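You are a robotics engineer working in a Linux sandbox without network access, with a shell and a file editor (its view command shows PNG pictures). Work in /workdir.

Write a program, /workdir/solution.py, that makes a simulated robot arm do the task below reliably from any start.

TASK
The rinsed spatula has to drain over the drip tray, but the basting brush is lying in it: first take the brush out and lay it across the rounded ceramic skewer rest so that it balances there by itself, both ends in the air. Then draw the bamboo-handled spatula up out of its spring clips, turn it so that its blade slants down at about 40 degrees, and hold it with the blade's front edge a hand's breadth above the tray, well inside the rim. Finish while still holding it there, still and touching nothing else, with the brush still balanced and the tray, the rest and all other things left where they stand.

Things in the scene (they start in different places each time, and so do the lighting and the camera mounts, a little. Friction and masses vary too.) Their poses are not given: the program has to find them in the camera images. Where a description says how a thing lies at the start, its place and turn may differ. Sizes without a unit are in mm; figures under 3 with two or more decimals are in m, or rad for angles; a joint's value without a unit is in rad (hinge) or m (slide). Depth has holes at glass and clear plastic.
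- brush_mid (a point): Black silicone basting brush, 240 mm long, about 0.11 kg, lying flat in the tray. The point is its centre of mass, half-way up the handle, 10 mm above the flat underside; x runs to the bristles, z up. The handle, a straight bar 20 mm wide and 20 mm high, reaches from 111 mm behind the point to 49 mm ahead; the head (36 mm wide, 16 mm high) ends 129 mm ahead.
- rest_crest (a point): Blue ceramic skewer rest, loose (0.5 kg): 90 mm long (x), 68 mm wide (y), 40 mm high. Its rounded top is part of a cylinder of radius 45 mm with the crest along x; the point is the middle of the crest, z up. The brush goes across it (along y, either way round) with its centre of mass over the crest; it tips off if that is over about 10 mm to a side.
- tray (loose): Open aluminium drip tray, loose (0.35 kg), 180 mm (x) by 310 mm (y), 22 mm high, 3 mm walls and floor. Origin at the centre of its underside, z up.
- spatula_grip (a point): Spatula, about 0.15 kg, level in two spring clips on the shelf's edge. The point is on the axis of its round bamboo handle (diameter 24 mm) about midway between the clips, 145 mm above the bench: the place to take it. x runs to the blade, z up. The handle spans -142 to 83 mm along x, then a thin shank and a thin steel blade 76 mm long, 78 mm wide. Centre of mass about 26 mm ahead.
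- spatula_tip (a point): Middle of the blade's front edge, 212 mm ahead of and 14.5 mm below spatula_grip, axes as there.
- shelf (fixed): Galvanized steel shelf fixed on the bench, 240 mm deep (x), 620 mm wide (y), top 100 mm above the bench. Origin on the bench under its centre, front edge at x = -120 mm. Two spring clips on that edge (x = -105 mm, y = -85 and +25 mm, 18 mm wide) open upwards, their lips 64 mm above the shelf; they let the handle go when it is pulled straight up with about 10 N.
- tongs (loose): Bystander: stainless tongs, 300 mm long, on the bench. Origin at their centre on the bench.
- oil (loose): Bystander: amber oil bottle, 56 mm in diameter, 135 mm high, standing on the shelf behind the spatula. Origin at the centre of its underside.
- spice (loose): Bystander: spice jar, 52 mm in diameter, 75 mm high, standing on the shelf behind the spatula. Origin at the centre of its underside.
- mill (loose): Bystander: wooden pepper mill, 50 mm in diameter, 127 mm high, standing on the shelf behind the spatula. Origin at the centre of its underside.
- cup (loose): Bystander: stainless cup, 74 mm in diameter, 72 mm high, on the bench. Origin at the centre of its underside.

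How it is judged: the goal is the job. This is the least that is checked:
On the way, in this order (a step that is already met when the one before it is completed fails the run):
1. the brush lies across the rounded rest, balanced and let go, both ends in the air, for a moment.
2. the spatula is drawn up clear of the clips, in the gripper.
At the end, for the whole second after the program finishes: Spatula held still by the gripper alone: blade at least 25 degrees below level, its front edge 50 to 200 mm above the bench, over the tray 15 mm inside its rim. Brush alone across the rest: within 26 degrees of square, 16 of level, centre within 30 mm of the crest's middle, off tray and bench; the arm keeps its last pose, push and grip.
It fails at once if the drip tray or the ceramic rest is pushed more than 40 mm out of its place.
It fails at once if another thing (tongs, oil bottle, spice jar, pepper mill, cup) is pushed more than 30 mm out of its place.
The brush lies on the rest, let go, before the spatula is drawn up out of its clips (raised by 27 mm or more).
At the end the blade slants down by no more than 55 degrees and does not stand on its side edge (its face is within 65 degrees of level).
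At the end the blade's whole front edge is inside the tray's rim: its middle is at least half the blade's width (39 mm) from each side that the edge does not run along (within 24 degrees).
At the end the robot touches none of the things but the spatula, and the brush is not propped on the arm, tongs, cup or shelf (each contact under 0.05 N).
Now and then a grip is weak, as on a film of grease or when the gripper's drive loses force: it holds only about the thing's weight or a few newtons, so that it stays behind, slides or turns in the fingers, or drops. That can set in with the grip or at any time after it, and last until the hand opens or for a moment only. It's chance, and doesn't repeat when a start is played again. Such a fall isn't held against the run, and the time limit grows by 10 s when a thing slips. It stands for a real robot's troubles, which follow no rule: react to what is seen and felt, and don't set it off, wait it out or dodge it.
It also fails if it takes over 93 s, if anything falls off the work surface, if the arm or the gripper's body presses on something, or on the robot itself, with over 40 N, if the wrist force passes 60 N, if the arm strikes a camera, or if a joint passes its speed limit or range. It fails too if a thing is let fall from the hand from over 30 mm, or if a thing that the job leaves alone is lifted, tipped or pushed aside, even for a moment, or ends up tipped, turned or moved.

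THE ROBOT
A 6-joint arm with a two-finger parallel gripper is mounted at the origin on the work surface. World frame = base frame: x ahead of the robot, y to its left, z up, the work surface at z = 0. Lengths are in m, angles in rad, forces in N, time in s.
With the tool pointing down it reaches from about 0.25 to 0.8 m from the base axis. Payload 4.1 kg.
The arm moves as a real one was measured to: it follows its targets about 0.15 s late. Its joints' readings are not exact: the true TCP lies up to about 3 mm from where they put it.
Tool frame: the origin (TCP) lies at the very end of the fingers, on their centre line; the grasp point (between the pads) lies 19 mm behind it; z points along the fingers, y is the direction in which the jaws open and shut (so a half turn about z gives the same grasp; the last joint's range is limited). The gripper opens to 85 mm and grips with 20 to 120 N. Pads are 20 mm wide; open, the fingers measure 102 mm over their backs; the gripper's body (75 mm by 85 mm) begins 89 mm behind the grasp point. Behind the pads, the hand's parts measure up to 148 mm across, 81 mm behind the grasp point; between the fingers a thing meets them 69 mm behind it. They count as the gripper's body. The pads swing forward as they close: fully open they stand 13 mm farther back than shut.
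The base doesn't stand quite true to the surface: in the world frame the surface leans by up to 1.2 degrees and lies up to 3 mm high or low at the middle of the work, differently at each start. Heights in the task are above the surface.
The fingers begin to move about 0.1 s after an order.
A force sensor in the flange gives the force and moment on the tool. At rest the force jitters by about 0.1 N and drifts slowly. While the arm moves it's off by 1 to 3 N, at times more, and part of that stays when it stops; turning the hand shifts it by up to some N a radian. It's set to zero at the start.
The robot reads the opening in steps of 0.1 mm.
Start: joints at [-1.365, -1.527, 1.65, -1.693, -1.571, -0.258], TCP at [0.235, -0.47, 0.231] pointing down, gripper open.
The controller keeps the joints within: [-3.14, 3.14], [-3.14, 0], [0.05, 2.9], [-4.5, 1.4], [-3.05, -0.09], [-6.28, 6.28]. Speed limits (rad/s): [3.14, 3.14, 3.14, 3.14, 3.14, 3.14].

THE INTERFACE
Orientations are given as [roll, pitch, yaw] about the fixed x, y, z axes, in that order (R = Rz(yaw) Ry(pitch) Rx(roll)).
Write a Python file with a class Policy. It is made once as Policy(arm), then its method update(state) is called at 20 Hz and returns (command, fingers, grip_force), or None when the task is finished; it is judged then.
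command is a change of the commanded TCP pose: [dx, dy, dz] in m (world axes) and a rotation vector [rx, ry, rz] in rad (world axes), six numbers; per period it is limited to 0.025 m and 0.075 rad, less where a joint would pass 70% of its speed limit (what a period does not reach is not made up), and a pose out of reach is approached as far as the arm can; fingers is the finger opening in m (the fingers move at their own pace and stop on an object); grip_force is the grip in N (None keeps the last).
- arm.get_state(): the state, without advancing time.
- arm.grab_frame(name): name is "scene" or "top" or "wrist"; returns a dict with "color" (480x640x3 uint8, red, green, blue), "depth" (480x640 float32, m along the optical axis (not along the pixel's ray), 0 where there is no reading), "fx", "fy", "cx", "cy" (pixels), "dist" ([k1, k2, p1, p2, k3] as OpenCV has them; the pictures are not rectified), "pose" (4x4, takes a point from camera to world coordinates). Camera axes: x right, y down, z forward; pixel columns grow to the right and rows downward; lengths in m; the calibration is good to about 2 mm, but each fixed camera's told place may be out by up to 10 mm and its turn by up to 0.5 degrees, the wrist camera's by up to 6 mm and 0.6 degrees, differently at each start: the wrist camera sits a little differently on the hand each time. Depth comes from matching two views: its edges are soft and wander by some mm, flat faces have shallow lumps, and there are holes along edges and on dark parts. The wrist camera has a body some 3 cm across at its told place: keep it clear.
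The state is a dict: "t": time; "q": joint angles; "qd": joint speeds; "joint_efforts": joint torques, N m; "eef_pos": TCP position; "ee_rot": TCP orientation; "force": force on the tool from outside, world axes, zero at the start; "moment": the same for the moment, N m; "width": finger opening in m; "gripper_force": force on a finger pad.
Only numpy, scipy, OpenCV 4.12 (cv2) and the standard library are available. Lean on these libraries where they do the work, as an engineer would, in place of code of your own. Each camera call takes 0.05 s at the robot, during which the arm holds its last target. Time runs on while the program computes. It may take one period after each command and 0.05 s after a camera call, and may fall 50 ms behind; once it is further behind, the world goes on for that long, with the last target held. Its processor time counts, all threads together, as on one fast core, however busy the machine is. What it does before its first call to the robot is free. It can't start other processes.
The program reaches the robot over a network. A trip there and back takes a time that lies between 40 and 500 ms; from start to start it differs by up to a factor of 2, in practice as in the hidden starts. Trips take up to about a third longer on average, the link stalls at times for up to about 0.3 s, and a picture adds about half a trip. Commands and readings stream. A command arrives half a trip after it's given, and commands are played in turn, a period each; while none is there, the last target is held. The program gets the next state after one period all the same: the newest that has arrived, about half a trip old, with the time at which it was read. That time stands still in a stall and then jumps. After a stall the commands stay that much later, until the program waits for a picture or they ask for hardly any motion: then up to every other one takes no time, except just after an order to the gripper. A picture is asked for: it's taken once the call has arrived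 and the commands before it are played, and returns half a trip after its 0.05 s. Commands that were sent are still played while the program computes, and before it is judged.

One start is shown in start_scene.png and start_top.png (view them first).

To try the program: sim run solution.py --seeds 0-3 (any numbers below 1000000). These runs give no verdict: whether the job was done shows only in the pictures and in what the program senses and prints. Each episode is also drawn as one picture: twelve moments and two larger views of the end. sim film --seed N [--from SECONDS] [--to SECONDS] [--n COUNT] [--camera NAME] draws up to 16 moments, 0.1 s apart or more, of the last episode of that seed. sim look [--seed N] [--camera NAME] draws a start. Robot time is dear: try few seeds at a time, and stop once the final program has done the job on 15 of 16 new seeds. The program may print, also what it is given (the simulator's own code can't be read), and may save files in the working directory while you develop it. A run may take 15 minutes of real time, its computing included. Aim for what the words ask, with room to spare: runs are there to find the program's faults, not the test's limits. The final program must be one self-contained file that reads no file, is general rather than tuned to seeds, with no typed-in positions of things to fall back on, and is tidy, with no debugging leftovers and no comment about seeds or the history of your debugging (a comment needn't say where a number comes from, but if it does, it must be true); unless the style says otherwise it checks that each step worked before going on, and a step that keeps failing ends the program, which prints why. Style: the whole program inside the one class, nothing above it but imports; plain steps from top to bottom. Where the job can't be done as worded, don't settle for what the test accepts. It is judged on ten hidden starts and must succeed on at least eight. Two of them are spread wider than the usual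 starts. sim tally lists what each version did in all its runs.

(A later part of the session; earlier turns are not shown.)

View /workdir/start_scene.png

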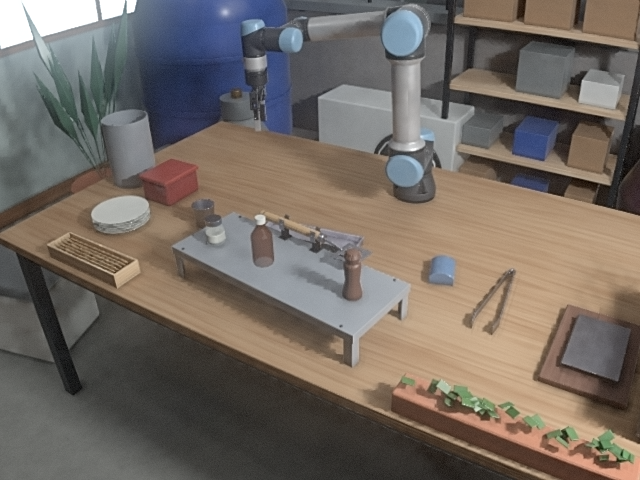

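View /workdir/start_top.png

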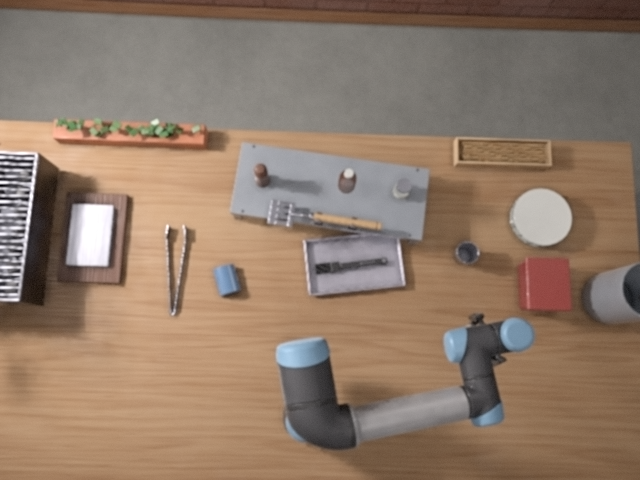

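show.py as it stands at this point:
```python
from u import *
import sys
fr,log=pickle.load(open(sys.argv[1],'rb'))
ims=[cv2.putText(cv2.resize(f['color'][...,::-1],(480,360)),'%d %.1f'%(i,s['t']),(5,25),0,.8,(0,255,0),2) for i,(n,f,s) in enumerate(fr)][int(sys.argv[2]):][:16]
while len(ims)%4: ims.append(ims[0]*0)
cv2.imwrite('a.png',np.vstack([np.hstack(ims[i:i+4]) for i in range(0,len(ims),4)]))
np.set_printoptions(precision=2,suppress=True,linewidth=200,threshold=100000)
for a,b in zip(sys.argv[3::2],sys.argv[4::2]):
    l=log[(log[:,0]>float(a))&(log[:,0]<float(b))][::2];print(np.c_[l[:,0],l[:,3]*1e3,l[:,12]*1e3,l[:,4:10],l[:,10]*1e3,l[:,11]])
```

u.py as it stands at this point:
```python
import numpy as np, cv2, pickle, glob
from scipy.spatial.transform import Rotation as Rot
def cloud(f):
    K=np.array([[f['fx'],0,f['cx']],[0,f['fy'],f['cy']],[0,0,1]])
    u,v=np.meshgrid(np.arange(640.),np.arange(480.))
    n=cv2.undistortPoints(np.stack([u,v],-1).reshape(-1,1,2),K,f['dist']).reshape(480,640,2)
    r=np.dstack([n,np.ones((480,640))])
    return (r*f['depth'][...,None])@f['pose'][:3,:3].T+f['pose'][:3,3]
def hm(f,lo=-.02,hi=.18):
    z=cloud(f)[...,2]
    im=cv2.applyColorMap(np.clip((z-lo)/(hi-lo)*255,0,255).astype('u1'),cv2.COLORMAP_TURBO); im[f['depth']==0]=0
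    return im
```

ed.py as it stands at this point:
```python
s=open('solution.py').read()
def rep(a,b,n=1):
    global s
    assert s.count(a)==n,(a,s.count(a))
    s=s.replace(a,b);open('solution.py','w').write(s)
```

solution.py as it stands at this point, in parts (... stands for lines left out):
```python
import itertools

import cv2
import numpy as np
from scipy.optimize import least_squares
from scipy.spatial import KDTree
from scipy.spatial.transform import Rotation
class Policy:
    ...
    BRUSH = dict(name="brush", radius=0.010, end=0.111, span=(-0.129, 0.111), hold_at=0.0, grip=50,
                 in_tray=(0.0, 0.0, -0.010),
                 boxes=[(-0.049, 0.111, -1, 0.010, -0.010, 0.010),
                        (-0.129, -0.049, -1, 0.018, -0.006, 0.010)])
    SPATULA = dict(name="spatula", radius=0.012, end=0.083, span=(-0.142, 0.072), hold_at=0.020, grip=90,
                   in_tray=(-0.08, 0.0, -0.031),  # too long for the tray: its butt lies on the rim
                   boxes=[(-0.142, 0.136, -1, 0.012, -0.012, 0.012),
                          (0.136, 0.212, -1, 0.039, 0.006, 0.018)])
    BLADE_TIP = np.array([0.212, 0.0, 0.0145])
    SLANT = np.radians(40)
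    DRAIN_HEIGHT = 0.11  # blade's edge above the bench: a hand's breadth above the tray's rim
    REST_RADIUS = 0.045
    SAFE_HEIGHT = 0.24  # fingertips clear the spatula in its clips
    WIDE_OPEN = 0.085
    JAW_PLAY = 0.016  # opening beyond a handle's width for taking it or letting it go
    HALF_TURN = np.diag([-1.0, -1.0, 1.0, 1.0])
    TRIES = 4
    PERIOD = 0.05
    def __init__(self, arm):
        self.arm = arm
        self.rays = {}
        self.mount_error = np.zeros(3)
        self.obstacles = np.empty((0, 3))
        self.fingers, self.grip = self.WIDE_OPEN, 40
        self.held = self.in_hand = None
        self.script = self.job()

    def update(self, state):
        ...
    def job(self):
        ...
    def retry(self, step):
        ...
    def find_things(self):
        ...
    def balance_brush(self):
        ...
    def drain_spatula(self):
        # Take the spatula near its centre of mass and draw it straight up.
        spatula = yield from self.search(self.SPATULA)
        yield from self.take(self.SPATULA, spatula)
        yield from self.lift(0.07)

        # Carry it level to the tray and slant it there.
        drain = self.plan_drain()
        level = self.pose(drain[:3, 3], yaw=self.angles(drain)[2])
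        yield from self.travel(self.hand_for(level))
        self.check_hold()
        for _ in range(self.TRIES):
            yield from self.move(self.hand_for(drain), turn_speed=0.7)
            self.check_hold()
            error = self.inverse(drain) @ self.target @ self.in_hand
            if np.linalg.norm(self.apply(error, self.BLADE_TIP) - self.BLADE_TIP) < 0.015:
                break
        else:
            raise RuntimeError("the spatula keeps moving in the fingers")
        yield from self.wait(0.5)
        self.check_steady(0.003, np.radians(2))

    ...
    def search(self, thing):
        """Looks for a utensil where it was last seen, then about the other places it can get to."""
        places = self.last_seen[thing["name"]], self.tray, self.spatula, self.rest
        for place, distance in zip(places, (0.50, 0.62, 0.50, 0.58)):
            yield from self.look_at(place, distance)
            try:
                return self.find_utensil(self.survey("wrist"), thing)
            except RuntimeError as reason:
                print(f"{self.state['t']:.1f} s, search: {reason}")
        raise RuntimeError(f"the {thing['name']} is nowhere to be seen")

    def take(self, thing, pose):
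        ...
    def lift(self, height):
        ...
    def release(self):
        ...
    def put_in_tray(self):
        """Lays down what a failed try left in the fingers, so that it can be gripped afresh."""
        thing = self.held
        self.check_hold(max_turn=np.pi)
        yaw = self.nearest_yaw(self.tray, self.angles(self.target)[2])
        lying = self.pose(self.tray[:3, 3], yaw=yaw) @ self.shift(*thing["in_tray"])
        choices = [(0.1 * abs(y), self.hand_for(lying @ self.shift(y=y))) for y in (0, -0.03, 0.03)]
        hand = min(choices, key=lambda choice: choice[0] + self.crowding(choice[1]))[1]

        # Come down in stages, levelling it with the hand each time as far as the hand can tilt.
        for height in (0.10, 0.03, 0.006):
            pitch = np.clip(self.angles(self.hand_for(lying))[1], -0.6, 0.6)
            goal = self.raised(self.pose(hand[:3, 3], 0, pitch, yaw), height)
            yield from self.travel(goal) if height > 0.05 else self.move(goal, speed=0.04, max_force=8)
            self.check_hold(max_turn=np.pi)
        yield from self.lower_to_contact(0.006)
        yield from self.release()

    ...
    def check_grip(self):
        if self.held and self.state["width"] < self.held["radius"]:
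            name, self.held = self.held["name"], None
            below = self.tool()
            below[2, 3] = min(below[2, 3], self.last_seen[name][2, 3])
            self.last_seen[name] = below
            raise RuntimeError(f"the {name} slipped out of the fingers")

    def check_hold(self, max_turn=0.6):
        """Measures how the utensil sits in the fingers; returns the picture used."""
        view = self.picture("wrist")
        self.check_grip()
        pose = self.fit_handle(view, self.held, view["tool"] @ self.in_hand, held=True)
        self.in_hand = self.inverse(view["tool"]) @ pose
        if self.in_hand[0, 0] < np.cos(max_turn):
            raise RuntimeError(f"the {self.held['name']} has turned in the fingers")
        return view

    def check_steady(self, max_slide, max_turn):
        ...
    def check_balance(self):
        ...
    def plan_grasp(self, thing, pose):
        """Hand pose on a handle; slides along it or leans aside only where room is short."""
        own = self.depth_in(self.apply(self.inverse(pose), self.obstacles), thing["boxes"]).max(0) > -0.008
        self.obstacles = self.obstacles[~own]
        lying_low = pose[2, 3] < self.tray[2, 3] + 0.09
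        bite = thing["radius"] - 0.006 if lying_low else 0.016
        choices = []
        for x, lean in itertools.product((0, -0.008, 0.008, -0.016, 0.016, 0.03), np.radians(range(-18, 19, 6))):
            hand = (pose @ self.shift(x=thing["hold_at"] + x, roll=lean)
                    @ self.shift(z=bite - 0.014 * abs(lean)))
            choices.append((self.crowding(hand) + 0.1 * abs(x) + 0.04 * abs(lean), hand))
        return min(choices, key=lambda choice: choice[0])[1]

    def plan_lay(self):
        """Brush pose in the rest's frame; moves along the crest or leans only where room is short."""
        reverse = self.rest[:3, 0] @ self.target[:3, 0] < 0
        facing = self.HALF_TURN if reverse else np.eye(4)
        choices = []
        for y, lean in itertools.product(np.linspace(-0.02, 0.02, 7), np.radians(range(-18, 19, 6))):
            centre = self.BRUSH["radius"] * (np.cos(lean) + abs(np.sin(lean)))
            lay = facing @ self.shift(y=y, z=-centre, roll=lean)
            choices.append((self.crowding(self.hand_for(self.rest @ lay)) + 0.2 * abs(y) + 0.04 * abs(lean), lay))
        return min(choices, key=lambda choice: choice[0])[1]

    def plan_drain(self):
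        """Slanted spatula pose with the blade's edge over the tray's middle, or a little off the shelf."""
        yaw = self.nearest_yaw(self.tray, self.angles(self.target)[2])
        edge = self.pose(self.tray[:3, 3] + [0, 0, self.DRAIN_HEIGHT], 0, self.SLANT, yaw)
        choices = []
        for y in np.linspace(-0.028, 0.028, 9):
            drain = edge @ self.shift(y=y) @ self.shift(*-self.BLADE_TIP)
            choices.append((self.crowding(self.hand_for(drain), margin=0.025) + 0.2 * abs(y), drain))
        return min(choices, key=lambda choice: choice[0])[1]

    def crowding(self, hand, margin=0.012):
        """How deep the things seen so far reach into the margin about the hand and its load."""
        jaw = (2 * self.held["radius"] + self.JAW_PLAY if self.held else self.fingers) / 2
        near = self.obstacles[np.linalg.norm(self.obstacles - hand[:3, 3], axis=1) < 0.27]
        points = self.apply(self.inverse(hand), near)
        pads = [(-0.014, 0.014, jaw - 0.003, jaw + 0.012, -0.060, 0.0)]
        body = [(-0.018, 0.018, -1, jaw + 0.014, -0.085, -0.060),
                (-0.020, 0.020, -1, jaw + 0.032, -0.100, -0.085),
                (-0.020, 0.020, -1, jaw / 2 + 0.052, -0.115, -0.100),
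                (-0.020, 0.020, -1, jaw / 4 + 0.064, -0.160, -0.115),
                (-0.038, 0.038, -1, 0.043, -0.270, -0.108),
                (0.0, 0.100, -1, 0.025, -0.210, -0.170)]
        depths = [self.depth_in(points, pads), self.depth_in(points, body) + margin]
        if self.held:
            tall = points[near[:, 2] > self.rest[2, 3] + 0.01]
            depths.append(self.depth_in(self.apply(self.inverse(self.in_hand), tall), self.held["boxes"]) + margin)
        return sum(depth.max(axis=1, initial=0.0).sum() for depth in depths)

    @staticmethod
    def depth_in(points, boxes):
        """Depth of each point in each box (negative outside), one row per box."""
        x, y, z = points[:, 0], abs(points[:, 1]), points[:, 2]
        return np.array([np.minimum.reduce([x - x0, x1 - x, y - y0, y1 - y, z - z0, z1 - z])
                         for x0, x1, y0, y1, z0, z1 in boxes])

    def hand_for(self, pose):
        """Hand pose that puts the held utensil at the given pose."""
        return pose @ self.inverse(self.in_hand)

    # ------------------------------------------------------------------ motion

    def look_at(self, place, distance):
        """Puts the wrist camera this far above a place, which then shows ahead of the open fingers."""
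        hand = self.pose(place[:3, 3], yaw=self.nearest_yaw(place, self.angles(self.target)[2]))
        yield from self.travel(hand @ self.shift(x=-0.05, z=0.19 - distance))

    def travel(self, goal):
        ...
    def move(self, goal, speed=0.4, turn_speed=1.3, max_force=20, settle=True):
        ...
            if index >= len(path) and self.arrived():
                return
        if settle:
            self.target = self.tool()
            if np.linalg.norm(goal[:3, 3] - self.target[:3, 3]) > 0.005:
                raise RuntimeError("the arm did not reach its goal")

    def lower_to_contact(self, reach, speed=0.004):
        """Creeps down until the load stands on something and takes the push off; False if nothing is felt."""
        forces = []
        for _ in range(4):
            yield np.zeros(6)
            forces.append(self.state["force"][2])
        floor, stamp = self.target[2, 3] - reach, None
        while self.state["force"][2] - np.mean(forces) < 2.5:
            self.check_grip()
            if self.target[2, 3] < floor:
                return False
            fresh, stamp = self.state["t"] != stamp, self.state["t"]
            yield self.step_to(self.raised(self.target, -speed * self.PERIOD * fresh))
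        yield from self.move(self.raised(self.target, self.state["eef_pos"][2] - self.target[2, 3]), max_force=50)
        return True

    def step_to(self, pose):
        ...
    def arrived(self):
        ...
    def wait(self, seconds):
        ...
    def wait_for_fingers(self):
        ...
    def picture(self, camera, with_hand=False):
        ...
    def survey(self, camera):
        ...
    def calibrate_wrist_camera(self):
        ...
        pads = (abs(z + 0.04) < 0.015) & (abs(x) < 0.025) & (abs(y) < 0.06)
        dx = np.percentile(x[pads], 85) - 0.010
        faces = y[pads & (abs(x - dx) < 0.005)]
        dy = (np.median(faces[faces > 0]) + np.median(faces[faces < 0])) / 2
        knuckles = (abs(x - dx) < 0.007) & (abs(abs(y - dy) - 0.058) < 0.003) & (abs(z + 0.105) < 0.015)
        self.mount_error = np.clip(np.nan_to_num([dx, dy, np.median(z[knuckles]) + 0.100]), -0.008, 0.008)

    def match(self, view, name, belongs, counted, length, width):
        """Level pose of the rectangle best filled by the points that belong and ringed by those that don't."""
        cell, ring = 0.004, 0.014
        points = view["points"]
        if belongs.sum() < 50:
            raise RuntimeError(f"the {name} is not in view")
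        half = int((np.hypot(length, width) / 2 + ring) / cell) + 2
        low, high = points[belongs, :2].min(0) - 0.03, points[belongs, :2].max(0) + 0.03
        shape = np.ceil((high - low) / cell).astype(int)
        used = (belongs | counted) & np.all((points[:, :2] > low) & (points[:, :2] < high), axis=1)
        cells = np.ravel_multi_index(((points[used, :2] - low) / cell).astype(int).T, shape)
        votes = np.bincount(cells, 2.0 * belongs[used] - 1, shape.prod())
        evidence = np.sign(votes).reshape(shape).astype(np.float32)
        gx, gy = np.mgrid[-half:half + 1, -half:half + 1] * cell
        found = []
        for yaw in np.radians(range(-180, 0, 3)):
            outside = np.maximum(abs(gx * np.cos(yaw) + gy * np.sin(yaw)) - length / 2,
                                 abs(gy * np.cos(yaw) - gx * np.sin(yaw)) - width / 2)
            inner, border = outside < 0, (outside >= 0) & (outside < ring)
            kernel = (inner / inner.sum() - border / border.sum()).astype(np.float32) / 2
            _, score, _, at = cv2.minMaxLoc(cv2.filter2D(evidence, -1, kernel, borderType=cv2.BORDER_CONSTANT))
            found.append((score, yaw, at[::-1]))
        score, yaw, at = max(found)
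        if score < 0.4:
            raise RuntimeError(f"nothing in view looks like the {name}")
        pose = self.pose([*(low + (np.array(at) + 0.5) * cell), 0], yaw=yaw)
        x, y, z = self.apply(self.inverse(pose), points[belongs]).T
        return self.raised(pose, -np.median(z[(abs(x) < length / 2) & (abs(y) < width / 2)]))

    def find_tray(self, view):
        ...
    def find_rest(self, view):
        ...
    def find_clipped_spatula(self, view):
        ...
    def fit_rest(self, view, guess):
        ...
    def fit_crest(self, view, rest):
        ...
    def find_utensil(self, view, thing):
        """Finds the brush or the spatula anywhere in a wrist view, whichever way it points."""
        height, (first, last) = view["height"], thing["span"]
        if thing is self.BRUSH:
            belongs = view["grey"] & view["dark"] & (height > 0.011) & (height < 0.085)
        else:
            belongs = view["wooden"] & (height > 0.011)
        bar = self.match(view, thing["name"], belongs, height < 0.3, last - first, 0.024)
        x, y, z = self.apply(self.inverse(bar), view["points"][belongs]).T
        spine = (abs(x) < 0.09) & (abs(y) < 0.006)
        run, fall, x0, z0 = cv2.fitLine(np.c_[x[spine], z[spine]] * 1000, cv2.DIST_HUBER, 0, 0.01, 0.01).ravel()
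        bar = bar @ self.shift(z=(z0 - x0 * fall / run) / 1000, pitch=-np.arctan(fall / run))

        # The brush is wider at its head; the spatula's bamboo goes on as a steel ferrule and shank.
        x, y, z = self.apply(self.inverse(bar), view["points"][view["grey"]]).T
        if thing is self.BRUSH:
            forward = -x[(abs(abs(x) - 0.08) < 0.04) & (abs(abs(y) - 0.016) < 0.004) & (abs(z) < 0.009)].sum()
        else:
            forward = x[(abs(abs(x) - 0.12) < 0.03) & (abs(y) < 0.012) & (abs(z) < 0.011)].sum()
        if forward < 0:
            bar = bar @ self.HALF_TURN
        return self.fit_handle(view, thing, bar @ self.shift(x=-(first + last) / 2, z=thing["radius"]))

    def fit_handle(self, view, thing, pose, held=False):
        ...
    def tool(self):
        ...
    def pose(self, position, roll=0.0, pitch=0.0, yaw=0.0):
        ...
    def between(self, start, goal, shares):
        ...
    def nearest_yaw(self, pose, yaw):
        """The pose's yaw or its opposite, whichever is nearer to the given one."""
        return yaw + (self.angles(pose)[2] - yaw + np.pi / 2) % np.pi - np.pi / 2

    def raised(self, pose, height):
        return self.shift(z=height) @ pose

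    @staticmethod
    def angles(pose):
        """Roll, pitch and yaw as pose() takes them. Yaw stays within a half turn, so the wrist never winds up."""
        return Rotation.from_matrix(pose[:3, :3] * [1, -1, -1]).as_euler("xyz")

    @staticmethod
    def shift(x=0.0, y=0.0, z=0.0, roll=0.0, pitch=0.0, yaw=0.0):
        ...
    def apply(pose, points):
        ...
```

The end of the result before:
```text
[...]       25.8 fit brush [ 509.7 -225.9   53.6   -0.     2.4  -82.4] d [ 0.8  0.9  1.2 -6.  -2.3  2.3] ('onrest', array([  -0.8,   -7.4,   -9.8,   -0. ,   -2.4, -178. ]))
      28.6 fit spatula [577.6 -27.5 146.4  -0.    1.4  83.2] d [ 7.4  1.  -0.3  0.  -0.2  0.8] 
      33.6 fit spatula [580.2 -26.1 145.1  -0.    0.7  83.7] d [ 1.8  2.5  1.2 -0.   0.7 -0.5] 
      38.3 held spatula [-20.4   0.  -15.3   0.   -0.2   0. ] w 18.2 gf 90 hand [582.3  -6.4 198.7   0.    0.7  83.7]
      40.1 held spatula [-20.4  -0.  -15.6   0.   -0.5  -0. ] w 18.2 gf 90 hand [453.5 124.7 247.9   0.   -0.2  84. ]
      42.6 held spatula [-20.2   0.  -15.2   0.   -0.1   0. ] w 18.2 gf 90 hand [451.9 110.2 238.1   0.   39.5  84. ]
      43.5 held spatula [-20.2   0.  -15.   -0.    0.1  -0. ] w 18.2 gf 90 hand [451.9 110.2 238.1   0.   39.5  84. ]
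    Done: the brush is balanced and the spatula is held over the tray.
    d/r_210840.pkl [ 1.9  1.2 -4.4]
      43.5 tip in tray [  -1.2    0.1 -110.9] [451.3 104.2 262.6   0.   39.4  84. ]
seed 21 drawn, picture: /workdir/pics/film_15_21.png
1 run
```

```bash
cd /workdir; python3 show.py d/r_210840.pkl 2 17.5 20; python3 - <<'E'
from u import *
for t in ('174754','147861','210840'):
    fr,l=pickle.load(open('d/r_%s.pkl'%t,'rb'));d=np.linalg.norm(l[6:,4:7]-l[:-6,4:7],axis=1);print(t,[(round(float(a),1),int(b)) for a,b in zip(l[6:,0][d>4.5][::3],d[d>4.5][::3])])
E
sim film --seed 21 --from 17 --to 24 --n 12
```

View /workdir/a.png

```text
[[ 17.54 239.38 239.21   1.72  -1.53  -1.36  -0.01   0.13  -0.02  16.38  50.65]
 [ 17.63 239.3  239.17   0.2   -0.15  -0.6   -0.03   0.14  -0.01  16.38  50.65]
 [ 17.74 239.24 239.14   0.99  -0.55  -0.75  -0.04   0.16  -0.03  16.38  50.64]
 [ 17.84 239.19 239.11  -0.19  -0.89  -1.01  -0.07   0.19  -0.02  16.38  50.64]
 [ 17.94 239.12 239.1    0.51  -0.97  -0.9   -0.09   0.2   -0.03  16.38  50.64]
 [ 18.04 239.06 239.1    1.23  -0.73  -0.29  -0.12   0.21  -0.03  16.38  50.64]
 [ 18.14 238.99 234.22   0.19  -1.04  -1.    -0.12   0.21  -0.02  16.38  50.64]
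 [ 18.24 238.93 220.16   0.05  -0.9   -0.78  -0.13   0.23  -0.03  16.38  50.64]
 [ 18.34 238.96 198.62   0.25  -0.72  -0.96  -0.11   0.23  -0.04  16.38  50.64]
 [ 18.44 238.15 172.2    0.14  -0.1   -0.28  -0.04   0.23  -0.02  16.38  50.64]
 [ 18.54 232.54 144.08   1.07   0.     0.52   0.01   0.21  -0.03  16.38  50.65]
 [ 18.64 219.33 117.66  -0.29   0.16   1.28   0.02   0.22  -0.03  16.38  50.65]
 [ 18.74 199.1   96.12   0.76   0.78  -0.26  -0.01   0.22  -0.03  16.38  50.64]
 [ 18.84 173.95  82.06   0.92  -0.53  -0.73   0.02   0.21  -0.02  16.38  50.64]
 [ 18.93 149.18  77.18   1.1   -0.74  -1.95   0.     0.21  -0.02  16.38  50.64]
 [ 19.04 121.22  77.18   1.33  -0.46  -0.53   0.     0.23  -0.03  16.38  50.64]
 [ 19.14 100.35  77.18  -0.58   0.84   5.97  -0.25   0.19  -0.06  16.38  51.48]
 [ 19.24  85.76  77.18  -3.13  -0.32  -0.77  -0.18   1.45  -0.4   16.38  51.15]
 [ 19.34  79.36  77.18  -5.3   -1.14   0.63  -0.28   1.88  -0.53  16.38  51.35]
 [ 19.44  77.45  77.18  -5.27  -1.15   0.84  -0.25   2.06  -0.59  16.38  51.43]
 [ 19.98  76.81  76.5   -5.35  -1.15   0.53  -0.22   2.12  -0.58  16.38  51.44]]
174754 [(13.0, 16), (13.2, 6), (13.3, 10), (13.7, 8), (13.8, 8), (21.3, 10), (21.4, 18), (21.6, 6), (21.7, 18), (33.6, 7), (33.8, 5), (34.3, 7), (34.5, 7)]
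147861 [(12.3, 4), (12.9, 5), (13.1, 5), (20.6, 11), (20.8, 20), (21.0, 10), (21.1, 23), (34.2, 8), (34.3, 6), (34.8, 4), (35.0, 9), (35.1, 6)]
210840 [(12.4, 11), (12.6, 5), (12.7, 6), (13.2, 7), (19.1, 6), (19.4, 6), (22.8, 7), (23.0, 13), (23.2, 7), (23.4, 19), (23.5, 9), (35.9, 10), (36.0, 6), (36.6, 7), (36.7, 10)]
picture: /workdir/pics/part_0_21.png
```

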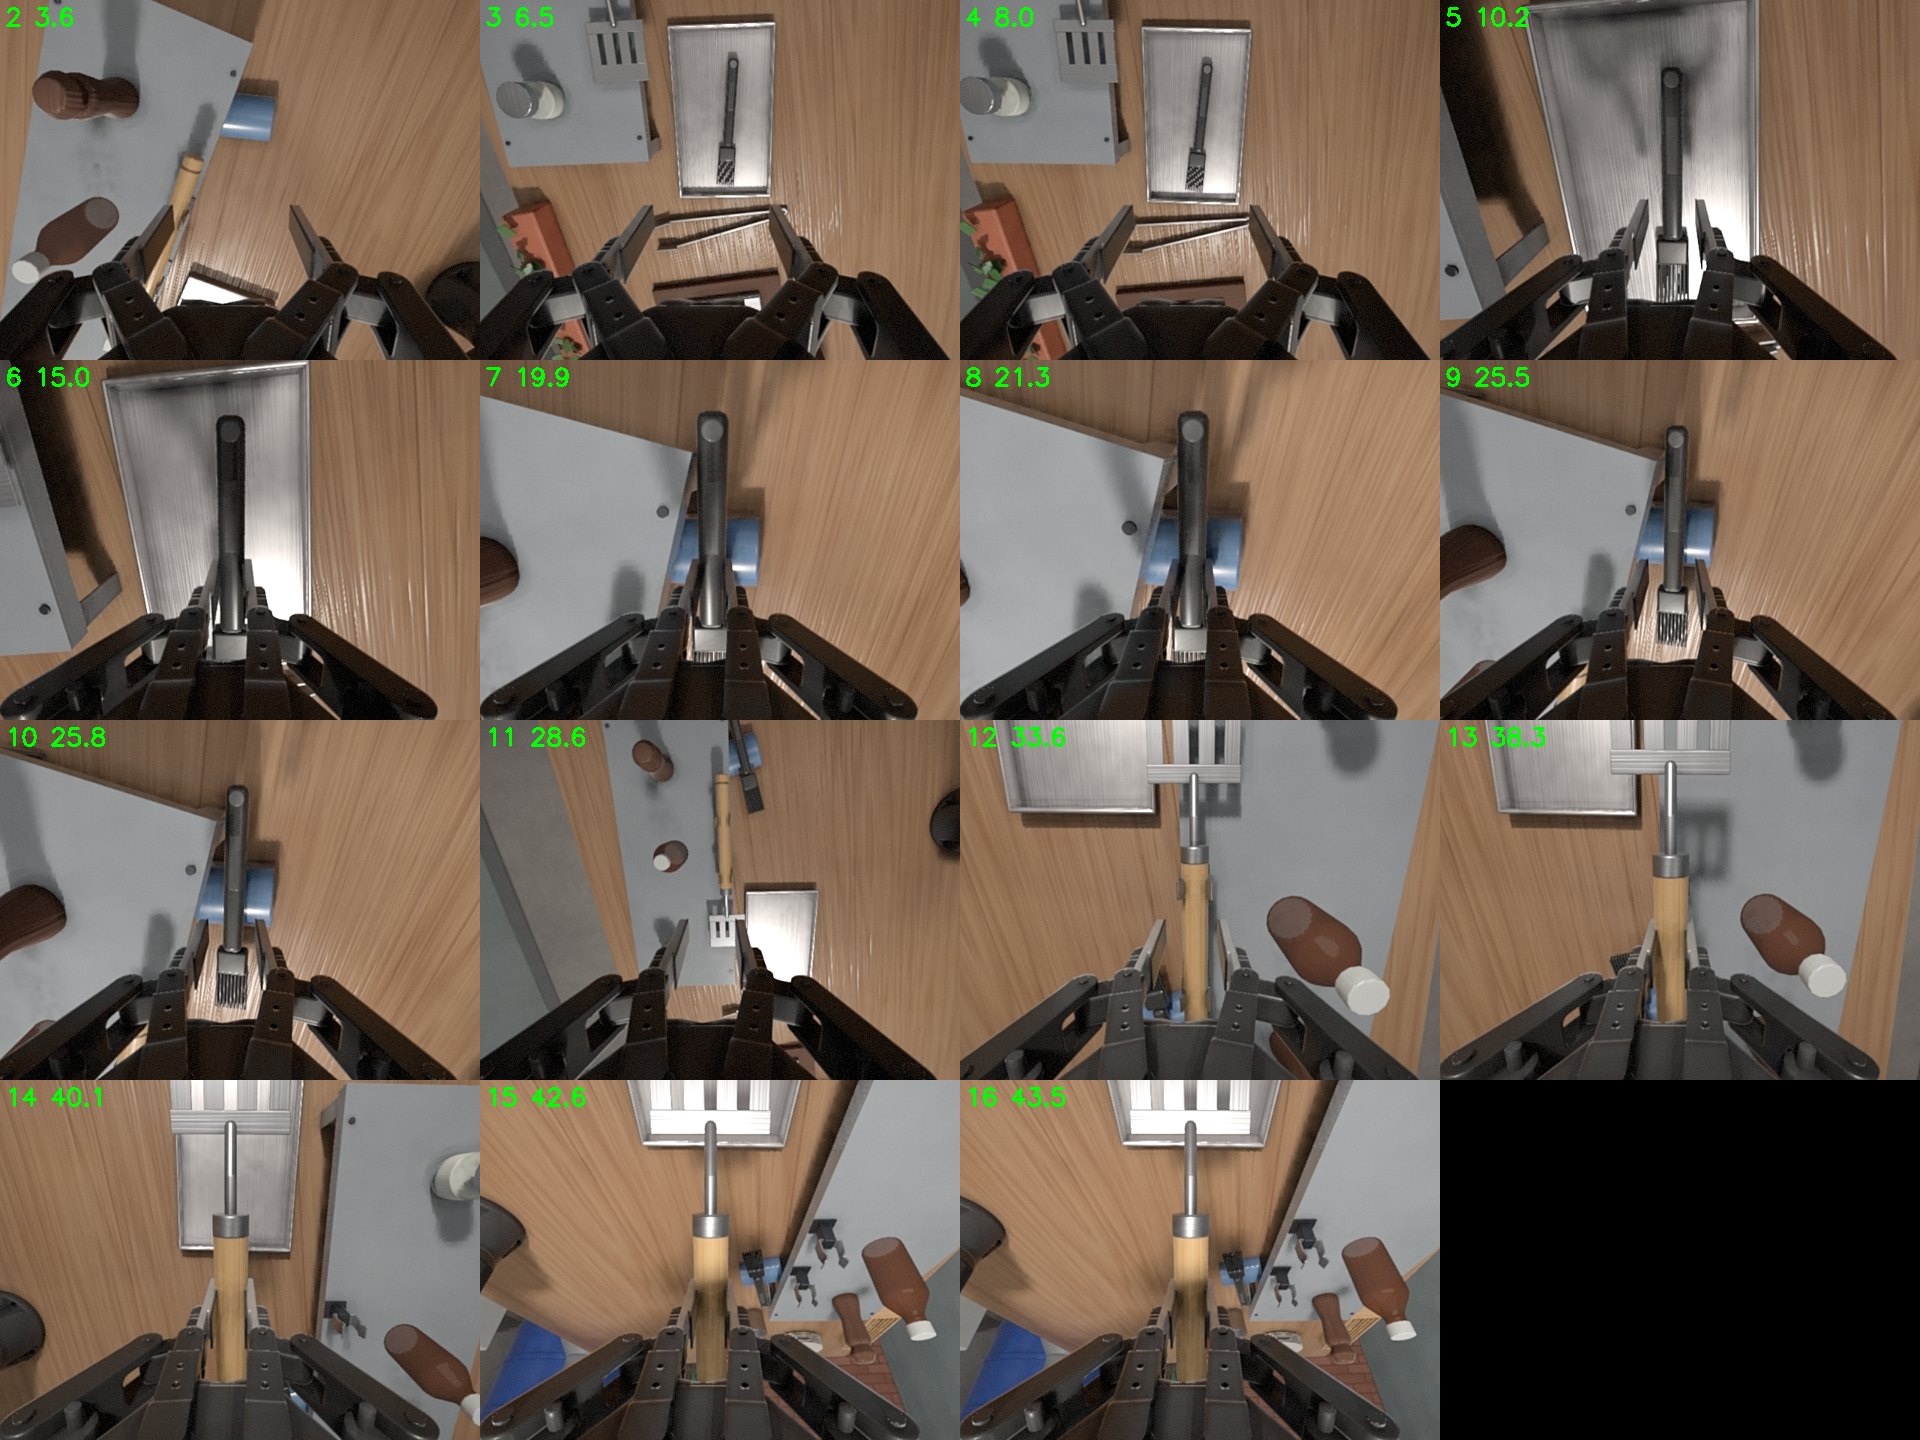

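```bash
cd /workdir; python3 - <<'E'
import ed
from ed import rep
def cut(a,b,new):
    s=ed.s;i=s.index(a);j=s.index(b,i);rep(s[i:j],new)
cut("    def plan_lay","    def plan_drain",'''    def plan_lay(self):
        """Brush pose in the rest's frame; moves along the crest, turns or leans only where room is short."""
        facing = self.HALF_TURN if self.rest[:3, 0] @ self.target[:3, 0] < 0 else np.eye(4)
        choices = []
        for y, turn, lean in itertools.product((0, -0.009, 0.009, -0.018, 0.018), (0, -0.17, 0.17), self.LEANS):
            centre = self.BRUSH["radius"] * (np.cos(lean) + abs(np.sin(lean)))
            lay = facing @ self.shift(y=y, z=-centre, roll=lean, yaw=turn)
            choices.append((0.2 * abs(y) + 0.03 * abs(turn) + 0.04 * abs(lean), self.hand_for(self.rest @ lay)))
        return self.inverse(self.rest) @ self.roomiest(choices) @ self.in_hand

''')
rep("np.radians(range(-18, 19, 6))","self.LEANS")
rep("    TRIES = 4\n","    LEANS = np.radians(range(-18, 19, 6))  # sideways tilts of the hand for keeping off the shelf\n    TRIES = 4\n")
rep('''            choices.append((self.crowding(hand) + 0.1 * abs(x) + 0.04 * abs(lean), hand))
        return min(choices, key=lambda choice: choice[0])[1]''','''            choices.append((0.1 * abs(x) + 0.04 * abs(lean), hand))
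        return self.roomiest(choices)''')
rep('''        lying_low = pose[2, 3] < self.tray[2, 3] + 0.09
        bite = thing["radius"] - 0.006 if lying_low else 0.016
''','''        in_clips = pose[2, 3] > self.tray[2, 3] + 0.128
        bite = 0.016 if in_clips else thing["radius"] - 0.006
''')
cut("        choices = []\n        for y in np.linspace(-0.028","    def crowding",'''        choices = [(0.2 * abs(y), self.hand_for(edge @ self.shift(y=y) @ self.shift(*-self.BLADE_TIP)))
                   for y in np.linspace(-0.028, 0.028, 9)]
        return self.roomiest(choices, margin=0.025) @ self.in_hand

    def roomiest(self, choices, margin=0.012):
        """Of (penalty, hand pose) pairs, the pose with the least penalty plus crowding."""
        least, best = np.inf, None
        for penalty, hand in sorted(choices, key=lambda choice: choice[0]):
            if penalty >= least:
                break
            cost = penalty + self.crowding(hand, margin)
            if cost < least:
                least, best = cost, hand
        return best

''')
rep('''            tall = points[near[:, 2] > self.rest[2, 3] + 0.01]
            depths.append(self.depth_in(self.apply(self.inverse(self.in_hand), tall), self.held["boxes"]) + margin)
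''','''            # What stands higher than the load counts as reaching down to it: the shelf's legs are hidden.
            tall = self.apply(self.inverse(self.in_hand), points[near[:, 2] > self.rest[2, 3] + 0.012])
            tall[:, 2] = np.maximum(tall[:, 2], 0.0)
            columns = [(*box[:4], -1, box[5]) for box in self.held["boxes"]]
            depths.append(self.depth_in(tall, columns) + margin)
''')
cut("    def look_at","    def move(",'''    def look_at(self, place, distance, either_way=True):
        """Puts the wrist camera this far above a place, which then shows ahead of the open fingers."""
        yaw = self.nearest_yaw(place, self.angles(self.target if either_way else place)[2])
        yield from self.travel(self.pose(place[:3, 3], yaw=yaw) @ self.shift(x=-0.05, z=0.19 - distance))

    def travel(self, goal):
        """Goes straight to a pose if the way is free, otherwise round by the robot's side or over the top."""
        ends = self.target, goal
        inward = [self.shift(*-0.06 * pose[:2, 3] / np.linalg.norm(pose[:2, 3])) @ pose for pose in ends]
        over = [pose @ self.shift(z=min(0.0, pose[2, 3] - self.SAFE_HEIGHT)) for pose in ends]
        unavoidable = max(self.crowding(pose) for pose in ends)
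        routes = []
        for stops in ([], inward, over):
            corners = [self.target, *stops, goal]
            routes.append((max(map(self.crowding_between, corners, corners[1:])), stops))
            if routes[-1][0] < unavoidable + 0.003:
                break
        speed = 0.3 if self.held else 0.4
        for stop in min(routes, key=lambda route: route[0])[1]:
            yield from self.move(stop, speed, settle=False)
        yield from self.move(goal, speed)

''')
rep('''    @staticmethod
    def depth_in''','''    def crowding_between(self, start, goal):
        sweep = np.linalg.norm(self.apply(goal - start, np.array([[0.15, 0, 0], [-0.15, 0, 0]])), axis=1).max()
        return max(map(self.crowding, self.between(start, goal, np.linspace(0, 1, int(sweep / 0.02) + 2))))

    @staticmethod
    def depth_in''')
cut("        places = self.last_seen","            try:",'''        last = self.last_seen[thing["name"]]
        for place, distance in ((last, 0.50), (self.tray, 0.62), (self.spatula, 0.55), (self.rest, 0.58)):
            yield from self.look_at(place, distance, either_way=place is not last)
''')
rep('''        choices = [(0.1 * abs(y), self.hand_for(lying @ self.shift(y=y))) for y in (0, -0.03, 0.03)]
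        hand = min(choices, key=lambda choice: choice[0] + self.crowding(choice[1]))[1]
''','''        hand = self.roomiest([(0.1 * abs(y), self.hand_for(lying @ self.shift(y=y))) for y in (0, -0.03, 0.03)])
''')
cut("        # Come down in stages","        yield from self.lower_to_contact(0.006)",'''        # Come down in stages, levelling it each time as far as the hand can tilt.
        for height in (max(0.05, self.target[2, 3] - hand[2, 3]), 0.04, 0.006):
            pitch = np.clip(self.angles(self.hand_for(lying))[1], -0.8, 0.8)
            goal = self.raised(self.pose(hand[:3, 3], 0, pitch, yaw), height)
            if height >= 0.05:
                yield from self.travel(goal)
            else:
                yield from self.move(goal, speed=0.03 + 3 * height, max_force=10)
            with contextlib.suppress(RuntimeError):
                self.check_hold()
            if not self.held:
                return
''')
rep('''        thing = self.held
        self.check_hold(max_turn=np.pi)
''','')
rep('self.shift(*thing["in_tray"])','self.shift(*self.held["in_tray"])')
rep("import itertools","import contextlib\nimport itertools")
rep("def check_hold(self, max_turn=0.6)","def check_hold(self)")
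rep('''        if self.in_hand[0, 0] < np.cos(max_turn):
            raise RuntimeError(f"the {self.held['name']} has turned in the fingers")''','''        end_in_view = self.in_hand[0, 3] + self.held["end"] < 0.133
        if self.in_hand[0, 0] < np.cos(0.5) or not end_in_view:
            raise RuntimeError(f"the {self.held['name']} has turned or slid too far in the fingers")''')
rep('''        # Take the spatula near its centre''','''        # An earlier try may have let the spatula fall against the brush.
        if self.spatula_was_out:
            yield from self.look_at(self.last_seen["brush"], 0.42)
            try:
                self.check_balance()
            except RuntimeError:
                yield from self.retry(self.balance_brush)
            self.spatula_was_out = False

        # Take the spatula near its centre''')
rep('''        yield from self.lift(0.07)
''','''        yield from self.lift(0.07)
        self.spatula_was_out = True
''')
rep("        self.script =","        self.spatula_was_out = False\n        self.script =")
rep("counted, length, width):","counted, length, width, min_score=0.3):")
rep("score < 0.4","score < min_score")
rep("last - first, 0.024)","last - first, 0.024, min_score=0.45)")
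rep("speed=0.004","speed=0.003");rep("np.mean(forces) < 2.5","np.mean(forces) < 2.0")
E
cat solution.py hooks.py > dev.py; sim run dev.py --seeds 21 | grep -v 'held spatula\|fit spat';  sim run dev.py --seeds 2-7| grep -v 'fit spat\|drawn'
```

```text
seed 21: ran (42.85 s, 2.01 s of it while the program computed)
  peaks (forces smoothed over 0.04 s; joint_speed as a share of its limit): {'wrist_N': 8.1, 'joint_speed': 0.41}
  printed:
      7.9 fit brush [ 459.4  267.1   14.7    0.    -1.3 -102.3] d [-5.1 -2.3 -1.4 -0.  -1.7  0.3] 
      10.1 fit brush [ 459.4  266.5   13.2   -0.    -1.1 -102. ] d [ 0.6 -0.2  1.5  0.  -0.1 -0.3] 
      14.9 held brush [-1.2  0.  -4.  -0.  -0.4  0. ] w 17.9 gf 30 hand [ 459.4  266.4   90.1   -0.    -1.1 -102. ]
      14.9 lay [ -0. -18. -11.   6.   0. 180.] crowd 0.3
      18.5 held brush [-1.1 -0.  -4.1  0.  -0.5  0. ] w 17.9 gf 30 hand [ 499.8 -228.3   77.1    6.    -0.4  -81.5]
      18.5 crest 0.72 [ 0.  -0.   2.   0.   0.  -1.9]
      19.9 held brush [-0.7  0.  -4.1 -0.  -0.5  0. ] w 17.9 gf 30 hand [ 499.9 -228.9   54.     6.    -0.5  -79.6]
      24.3 fit brush [ 498.9 -228.1   53.9   -0.     1.4  -79.8] d [-0.3  0.6  1.2 -6.  -1.3  0.4] ('onrest', array([  -0.1,  -18.5,  -10.7,   -0. ,   -1.4, -179.8]))
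      24.6 fit brush [ 498.8 -227.9   53.9   -0.     3.8  -79.7] d [-0.5  0.7  1.2 -6.  -3.8  0.5] ('onrest', array([   0. ,  -18.6,  -10.7,   -0. ,   -3.8, -179.9]))
    Done: the brush is balanced and the spatula is held over the tray.
    d/r_210840.pkl [ 1.9  1.2 -4.4]
      41.4 tip in tray [  -0.1    0.1 -109.8] [452.4 103.6 263.    0.   40.   84. ]
seed 21 drawn, picture: /workdir/pics/film_16_21.png
1 run
seed 2: ran (43.61 s, 2.22 s of it while the program computed)
  peaks (forces smoothed over 0.04 s; joint_speed as a share of its limit): {'wrist_N': 9.04, 'joint_speed': 0.49}
  printed:
      8.7 fit brush [ 398.2 -238.5    7.7    0.     0.4  -95.2] d [-0.7 -0.2 -1.3  0.  -2.  -0.8] 
      10.7 fit brush [ 399.7 -238.5    7.5    0.     0.5  -95.4] d [-0.2 -1.5  0.2  0.  -0.1  0.3] 
      15.3 held brush [-0.7  0.  -4.3 -0.  -0.4 -0. ] w 18.6 gf 20 hand [ 399.7 -238.4   86.3   -0.     0.5  -95.4]
      18.6 held brush [-0.7  0.  -4.4  0.  -0.4  0. ] w 18.6 gf 20 hand [ 419.6  241.2   72.    -0.    -0.4 -106.2]
      18.6 crest 0.52 [-0.3  0.   0.1  0.   0.  -0.3]
      20.0 held brush [-0.6 -0.  -4.3 -0.  -0.4  0. ] w 18.6 gf 20 hand [ 419.7  241.5   50.9   -0.    -0.4 -105.8]
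      24.2 fit brush [ 419.8  242.    51.2    0.    -0.1 -106.3] d [ 0.2  0.2  0.6 -0.   0.1  0.4] ('onrest', array([ 0.3,  0.2, -9.8,  0. ,  0.1,  0.4]))
      24.5 fit brush [ 419.7  242.    51.2   -0.    -0.4 -106.2] d [ 0.2  0.3  0.5 -0.   0.4  0.4] ('onrest', array([ 0.3,  0.3, -9.9,  0. ,  0.4,  0.4]))
      36.2 held spatula [-20.5  -0.  -15.3   0.    0.   -0. ] w 18.2 gf 91 hand [581.1 -33.6 196.2   0.   -0.7  89.5]
      39.0 held spatula [-20.6   0.  -15.6   0.   -0.2  -0. ] w 18.2 gf 91 hand [ 362.3 -348.1  240.2    0.    -0.    75. ]
      41.3 held spatula [-20.7  -0.  -15.   -0.    0.4   0. ] w 18.2 gf 91 hand [ 358.5 -362.2  230.2    0.    39.7   75. ]
      42.1 held spatula [-20.7   0.  -15.4  -0.   -0.1  -0. ] w 18.2 gf 91 hand [ 358.5 -362.2  230.2    0.    39.7   75. ]
    Done: the brush is balanced and the spatula is held over the tray.
    d/r_151212.pkl [-4.8  2.  -1.8]
      42.1 tip in tray [  -0.4    0.1 -110.2] [ 356.9 -368.   255.3    0.    39.8   75. ]
seed 3: ran (46.16 s, 2.12 s of it while the program computed)
  peaks (forces smoothed over 0.04 s; joint_speed as a share of its limit): {'wrist_N': 14.6, 'joint_speed': 0.51}
  printed:
      9.4 fit brush [ 483.1 -201.5    8.    -0.    -0.1  -94.4] d [-4.7 -0.2 -1.2  0.  -1.5 -1.6] 
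      11.7 fit brush [ 482.1 -202.9    7.7    0.     0.2  -94.5] d [ 1.5  0.9  0.3 -0.  -0.3  0.1] 
      16.6 held brush [-0.8 -0.  -4.1  0.  -0.5  0. ] w 16.4 gf 51 hand [ 482.  -202.9   81.2   -0.     0.2  -94.5]
      19.9 held brush [-0.9  0.  -4.  -0.  -0.4 -0. ] w 16.4 gf 51 hand [424.5 243.   67.2  -0.   -0.5 -91.5]
      19.9 crest 0.78 [-0.2 -0.   0.3  0.   0.   1.1]
      21.4 held brush [-0.3  0.  -4.1  0.  -0.5  0. ] w 16.4 gf 51 hand [424.5 242.8  45.9  -0.   -0.4 -92.6]
      26.0 fit brush [424.8 242.8  46.1   0.    2.5 -92.4] d [ 0.3 -0.2  0.5 -0.  -2.4 -0.2] ('onrest', array([ -0.9,   0.2, -10. ,  -0. ,  -2.5, 179.8]))
      26.4 fit brush [424.8 243.2  46.1  -0.   -0.1 -92.5] d [-0.  -0.2  0.5 -0.   0.1 -0.1] ('onrest', array([ -0.5,   0.2, -10. ,  -0. ,   0.1, 179.9]))
      38.5 held spatula [-19.4  -0.  -15.3   0.   -0.1   0. ] w 18.2 gf 91 hand [589.9 -68.  195.8   0.    0.2  95.5]
      41.1 held spatula [-19.2  -0.  -15.1   0.    0.2   0. ] w 18.2 gf 91 hand [ 475.  -345.7  240.6    0.    -0.1   90. ]
      43.7 held spatula [-19.4   0.  -15.1   0.    0.2   0. ] w 18.2 gf 91 hand [ 475.  -360.2  231.9    0.    40.2   90. ]
      44.6 held spatula [-19.4   0.  -15.5  -0.   -0.2  -0. ] w 18.2 gf 91 hand [ 475.  -360.2  231.9    0.    40.2   90. ]
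    Done: the brush is balanced and the spatula is held over the tray.
    d/r_132482.pkl [ 0.2  1.3 -5.2]
      44.6 tip in tray [   0.8    0.1 -109.2] [ 475.  -365.   256.3    0.    40.4   90. ]
seed 4: ran (42.96 s, 1.94 s of it while the program computed)
  peaks (forces smoothed over 0.04 s; joint_speed as a share of its limit): {'wrist_N': 9.51, 'joint_speed': 0.47}
  printed:
      8.5 fit brush [ 471.1 -236.3   15.4    0.    -0.6  -96.8] d [-4.1  1.  -1.4 -0.  -2.1  0.8] 
      10.5 fit brush [ 470.4 -239.    15.7    0.    -0.6  -96.8] d [ 2.8  0.4 -0.2  0.  -0.1 -0. ] 
      15.0 held brush [ 0.1  0.  -4.1  0.  -0.4  0. ] w 16.5 gf 50 hand [ 470.3 -239.1   85.6   -0.    -0.6  -96.8]
      18.0 held brush [-0.3  0.  -4.2  0.  -0.5 -0. ] w 16.5 gf 50 hand [495.1 184.6  71.5  -0.   -0.4 -93.1]
      18.0 crest 0.55 [ 0.1 -0.  -0.2  0.   0.  -0.2]
      19.2 held brush [ 0.1  0.  -4.1 -0.  -0.4  0. ] w 16.5 gf 50 hand [495.  184.1  50.7  -0.   -0.5 -92.8]
      23.5 fit brush [495.2 184.5  50.8  -0.    1.9 -92.9] d [-0.5 -0.1  0.5 -0.  -2.1  0. ] ('onrest', array([-0. , -0.1, -9.9, -0. , -1.9,  0. ]))
      23.8 fit brush [495.3 184.2  50.8   0.   -0.3 -92.8] d [-0.2 -0.1  0.5  0.   0.2 -0. ] ('onrest', array([ 0.2, -0.1, -9.9, -0. ,  0.3, -0. ]))
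      35.2 held spatula [-20.2   0.  -15.1   0.    0.3   0. ] w 18.3 gf 91 hand [609.8 -13.9 198.4   0.    0.6  89.9]
      38.3 held spatula [-20.    0.  -14.5  -0.    0.9  -0. ] w 18.3 gf 91 hand [ 418.1 -378.3  248.3    0.     0.3   75. ]
      40.7 held spatula [-20.1   0.  -15.1  -0.    0.4  -0. ] w 18.3 gf 91 hand [ 414.3 -392.4  239.4    0.    40.9   75. ]
      41.5 held spatula [-20.    0.  -15.2   0.    0.2  -0. ] w 18.3 gf 91 hand [ 414.3 -392.4  239.4    0.    40.9   75. ]
    Done: the brush is balanced and the spatula is held over the tray.
    d/r_167433.pkl [0.8 1.2 1.3]
      41.5 tip in tray [   1.1    0.1 -108.6] [ 412.9 -397.4  263.9    0.    40.6   75. ]
seed 5: ran (39.68 s, 1.85 s of it while the program computed)
  peaks (forces smoothed over 0.04 s; joint_speed as a share of its limit): {'wrist_N': 14.29, 'joint_speed': 0.44}
  printed:
      6.8 fit brush [420.2 244.4  14.5   0.    0.4 -92.6] d [-1.3  0.  -1.1  0.  -1.8 -0.4] 
      8.8 fit brush [419.5 243.3  14.7   0.    0.6 -92.5] d [ 1.2  0.6 -0.2 -0.  -0.1 -0.1] 
      13.1 held brush [-1.5  0.  -4.2 -0.  -0.5 -0. ] w 16.5 gf 50 hand [419.4 243.3  80.1  -0.    0.6 -92.5]
      15.8 held brush [-1.2  0.  -4.2 -0.  -0.5 -0. ] w 16.5 gf 50 hand [ 408.8 -136.6   66.    -0.    -0.5 -103.3]
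      15.8 crest 0.54 [-0.4 -0.  -0.   0.   0.   0.3]
      17.1 held brush [-1.4  0.  -4.1 -0.  -0.5  0. ] w 16.5 gf 50 hand [ 408.9 -136.    45.    -0.    -0.5 -103.6]
      21.4 fit brush [ 409.1 -135.    45.2    0.     0.2 -103.7] d [ 0.4  0.2  0.5 -0.  -0.3  0.1] ('onrest', array([ 0.3,  0.2, -9.9, -0. , -0.2,  0.1]))
      21.6 fit brush [ 409.1 -135.1   45.1    0.    -0.2 -103.7] d [ 0.5  0.1  0.5 -0.   0.2  0.1] ('onrest', array([ 0.4,  0.1, -9.9,  0. ,  0.2,  0.1]))
      33.1 held spatula [-19.8  -0.  -15.3  -0.    0.1   0. ] w 18.3 gf 91 hand [614.2 103.1 197.5   0.   -0.7  91. ]
      35.1 held spatula [-19.7  -0.  -15.2  -0.    0.3  -0. ] w 18.3 gf 91 hand [391.5  91.6 246.9   0.    0.1  90. ]
      37.4 held spatula [-19.6   0.  -15.1   0.    0.4  -0. ] w 18.3 gf 91 hand [391.4  77.  237.8   0.   40.2  90. ]
      38.2 held spatula [-19.6   0.  -15.2  -0.    0.3  -0. ] w 18.3 gf 91 hand [391.4  77.  237.8   0.   40.3  90. ]
    Done: the brush is balanced and the spatula is held over the tray.
    d/r_155768.pkl [ 3.7  2.6 -0.5]
      38.2 tip in tray [  -0.1    0.1 -109.8] [391.4  71.8 262.1   0.   40.   90. ]
seed 6: ran (47.4 s, 2.33 s of it while the program computed)
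  peaks (forces smoothed over 0.04 s; joint_speed as a share of its limit): {'wrist_N': 9.28, 'joint_speed': 0.42}
  printed:
      7.0 fit brush [492.7 290.9  15.   -0.   -0.  -84.5] d [-3.4  0.2 -1.1 -0.  -1.7  0.5] 
      8.9 fit brush [491.5 288.6  15.9   0.    0.1 -84.3] d [ 2.2  1.4 -0.9  0.  -0.1 -0.2] 
      13.3 held brush [-0.7  0.  -4.3 -0.  -0.4  0. ] w 16.5 gf 51 hand [491.5 288.6  85.7  -0.    0.1 -84.3]
      16.7 held brush [-0.7 -0.  -4.3  0.  -0.4 -0. ] w 16.5 gf 51 hand [ 449.7 -196.9   71.5   -0.    -0.4  -67.7]
      16.7 crest 0.58 [-0.2 -0.  -0.9  0.   0.   0. ]
      17.9 held brush [-0.6  0.  -4.2 -0.  -0.4  0. ] w 16.5 gf 51 hand [ 449.8 -197.1   51.4   -0.    -0.4  -67.7]
      22.4 fit brush [ 449.6 -196.    51.6   -0.    -0.5  -67.7] d [-0.5 -0.2  0.6 -0.   0.4  0. ] ('onrest', array([   0.4,    0.2,   -9.9,   -0. ,    0.5, -180. ]))
      22.7 fit brush [ 449.6 -195.9   51.6   -0.    -1.7  -67.7] d [-0.5 -0.3  0.6 -0.   1.6  0. ] ('onrest', array([   0.5,    0.3,   -9.9,   -0. ,    1.7, -180. ]))
    32.6 s, drain_spatula: the spatula slipped out of the fingers
      41.0 held spatula [-19.5  -0.  -15.3   0.    0.2   0. ] w 18.2 gf 91 hand [610.   22.5 198.5   0.    0.2  91.9]
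      42.7 held spatula [-19.7   0.  -15.   -0.    0.6   0. ] w 18.2 gf 91 hand [503.7 140.1 247.3   0.    0.2 102. ]
      45.2 held spatula [-19.3   0.  -15.2  -0.    0.3   0. ] w 18.2 gf 91 hand [506.5 126.3 238.4   0.   40.6 102. ]
      46.0 held spatula [-19.7  -0.  -15.4   0.    0.2   0. ] w 18.2 gf 91 hand [506.5 126.3 238.4   0.   40.6 102. ]
    Done: the brush is balanced and the spatula is held over the tray.
    d/r_207696.pkl [-1.   2.8 -6.5]
      46.0 tip in tray [   0.6    0.1 -109.1] [507.6 121.4 262.9   0.   40.4 102. ]
seed 7: ran (46.28 s, 1.9 s of it while the program computed)
  peaks (forces smoothed over 0.04 s; joint_speed as a share of its limit): {'wrist_N': 12.94, 'joint_speed': 0.47}
  printed:
      9.3 fit brush [ 407.1 -217.8    8.4   -0.     0.8  -87.4] d [-2.9  0.3 -1.2  0.  -1.6 -2.6] 
      11.4 fit brush [ 407.  -219.7    8.6    0.     0.9  -87.4] d [ 1.9  0.2 -0.2  0.  -0.1  0. ] 
      16.4 held brush [-0.4  0.  -4.1  0.  -0.5 -0. ] w 16.5 gf 50 hand [ 406.9 -219.6   88.8   -0.     0.9  -87.4]
      19.9 held brush [-0.6  0.  -4.1  0.  -0.4 -0. ] w 16.5 gf 50 hand [ 480.5  260.7   74.7   -0.    -0.5 -108.4]
      19.9 crest 0.55 [ 0.6  0.  -0.3  0.   0.   0.7]
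      21.2 held brush [-0.3 -0.  -4.1 -0.  -0.4 -0. ] w 16.5 gf 50 hand [ 480.3  260.    54.1   -0.    -0.5 -109.1]
      25.8 fit brush [ 480.4  261.2   54.2   -0.    -1.1 -109.2] d [-0.8  0.4  0.5 -0.   1.1  0.1] ('onrest', array([ -0.5,   0.4, -10. ,   0. ,   1.1,   0.1]))
      26.1 fit brush [ 480.4  261.2   54.2    0.    -0.6 -109.2] d [-0.7  0.4  0.5 -0.   0.6  0.1] ('onrest', array([-0.5,  0.4, -9.9,  0. ,  0.6,  0.1]))
      38.0 held spatula [-19.5   0.  -15.   -0.    0.4   0. ] w 18.2 gf 91 hand [604.8  82.1 200.7   0.   -0.4  82.7]
      41.5 held spatula [-19.7  -0.  -15.1  -0.    0.3  -0. ] w 18.2 gf 91 hand [ 394.4 -357.   241.     0.     0.3   84. ]
      44.0 held spatula [-19.8  -0.  -15.3  -0.    0.2   0. ] w 18.2 gf 91 hand [ 392.9 -371.1  231.8    0.    40.3   84. ]
      44.8 held spatula [-19.5   0.  -15.2  -0.    0.2  -0. ] w 18.2 gf 91 hand [ 392.9 -371.1  231.8    0.    40.3   84. ]
    Done: the brush is balanced and the spatula is held over the tray.
    d/r_121073.pkl [-0.8 -0.6 -4. ]
      44.8 tip in tray [  -0.1    0.1 -109.6] [ 392.4 -376.1  256.1    0.    40.1   84. ]
6 run
```

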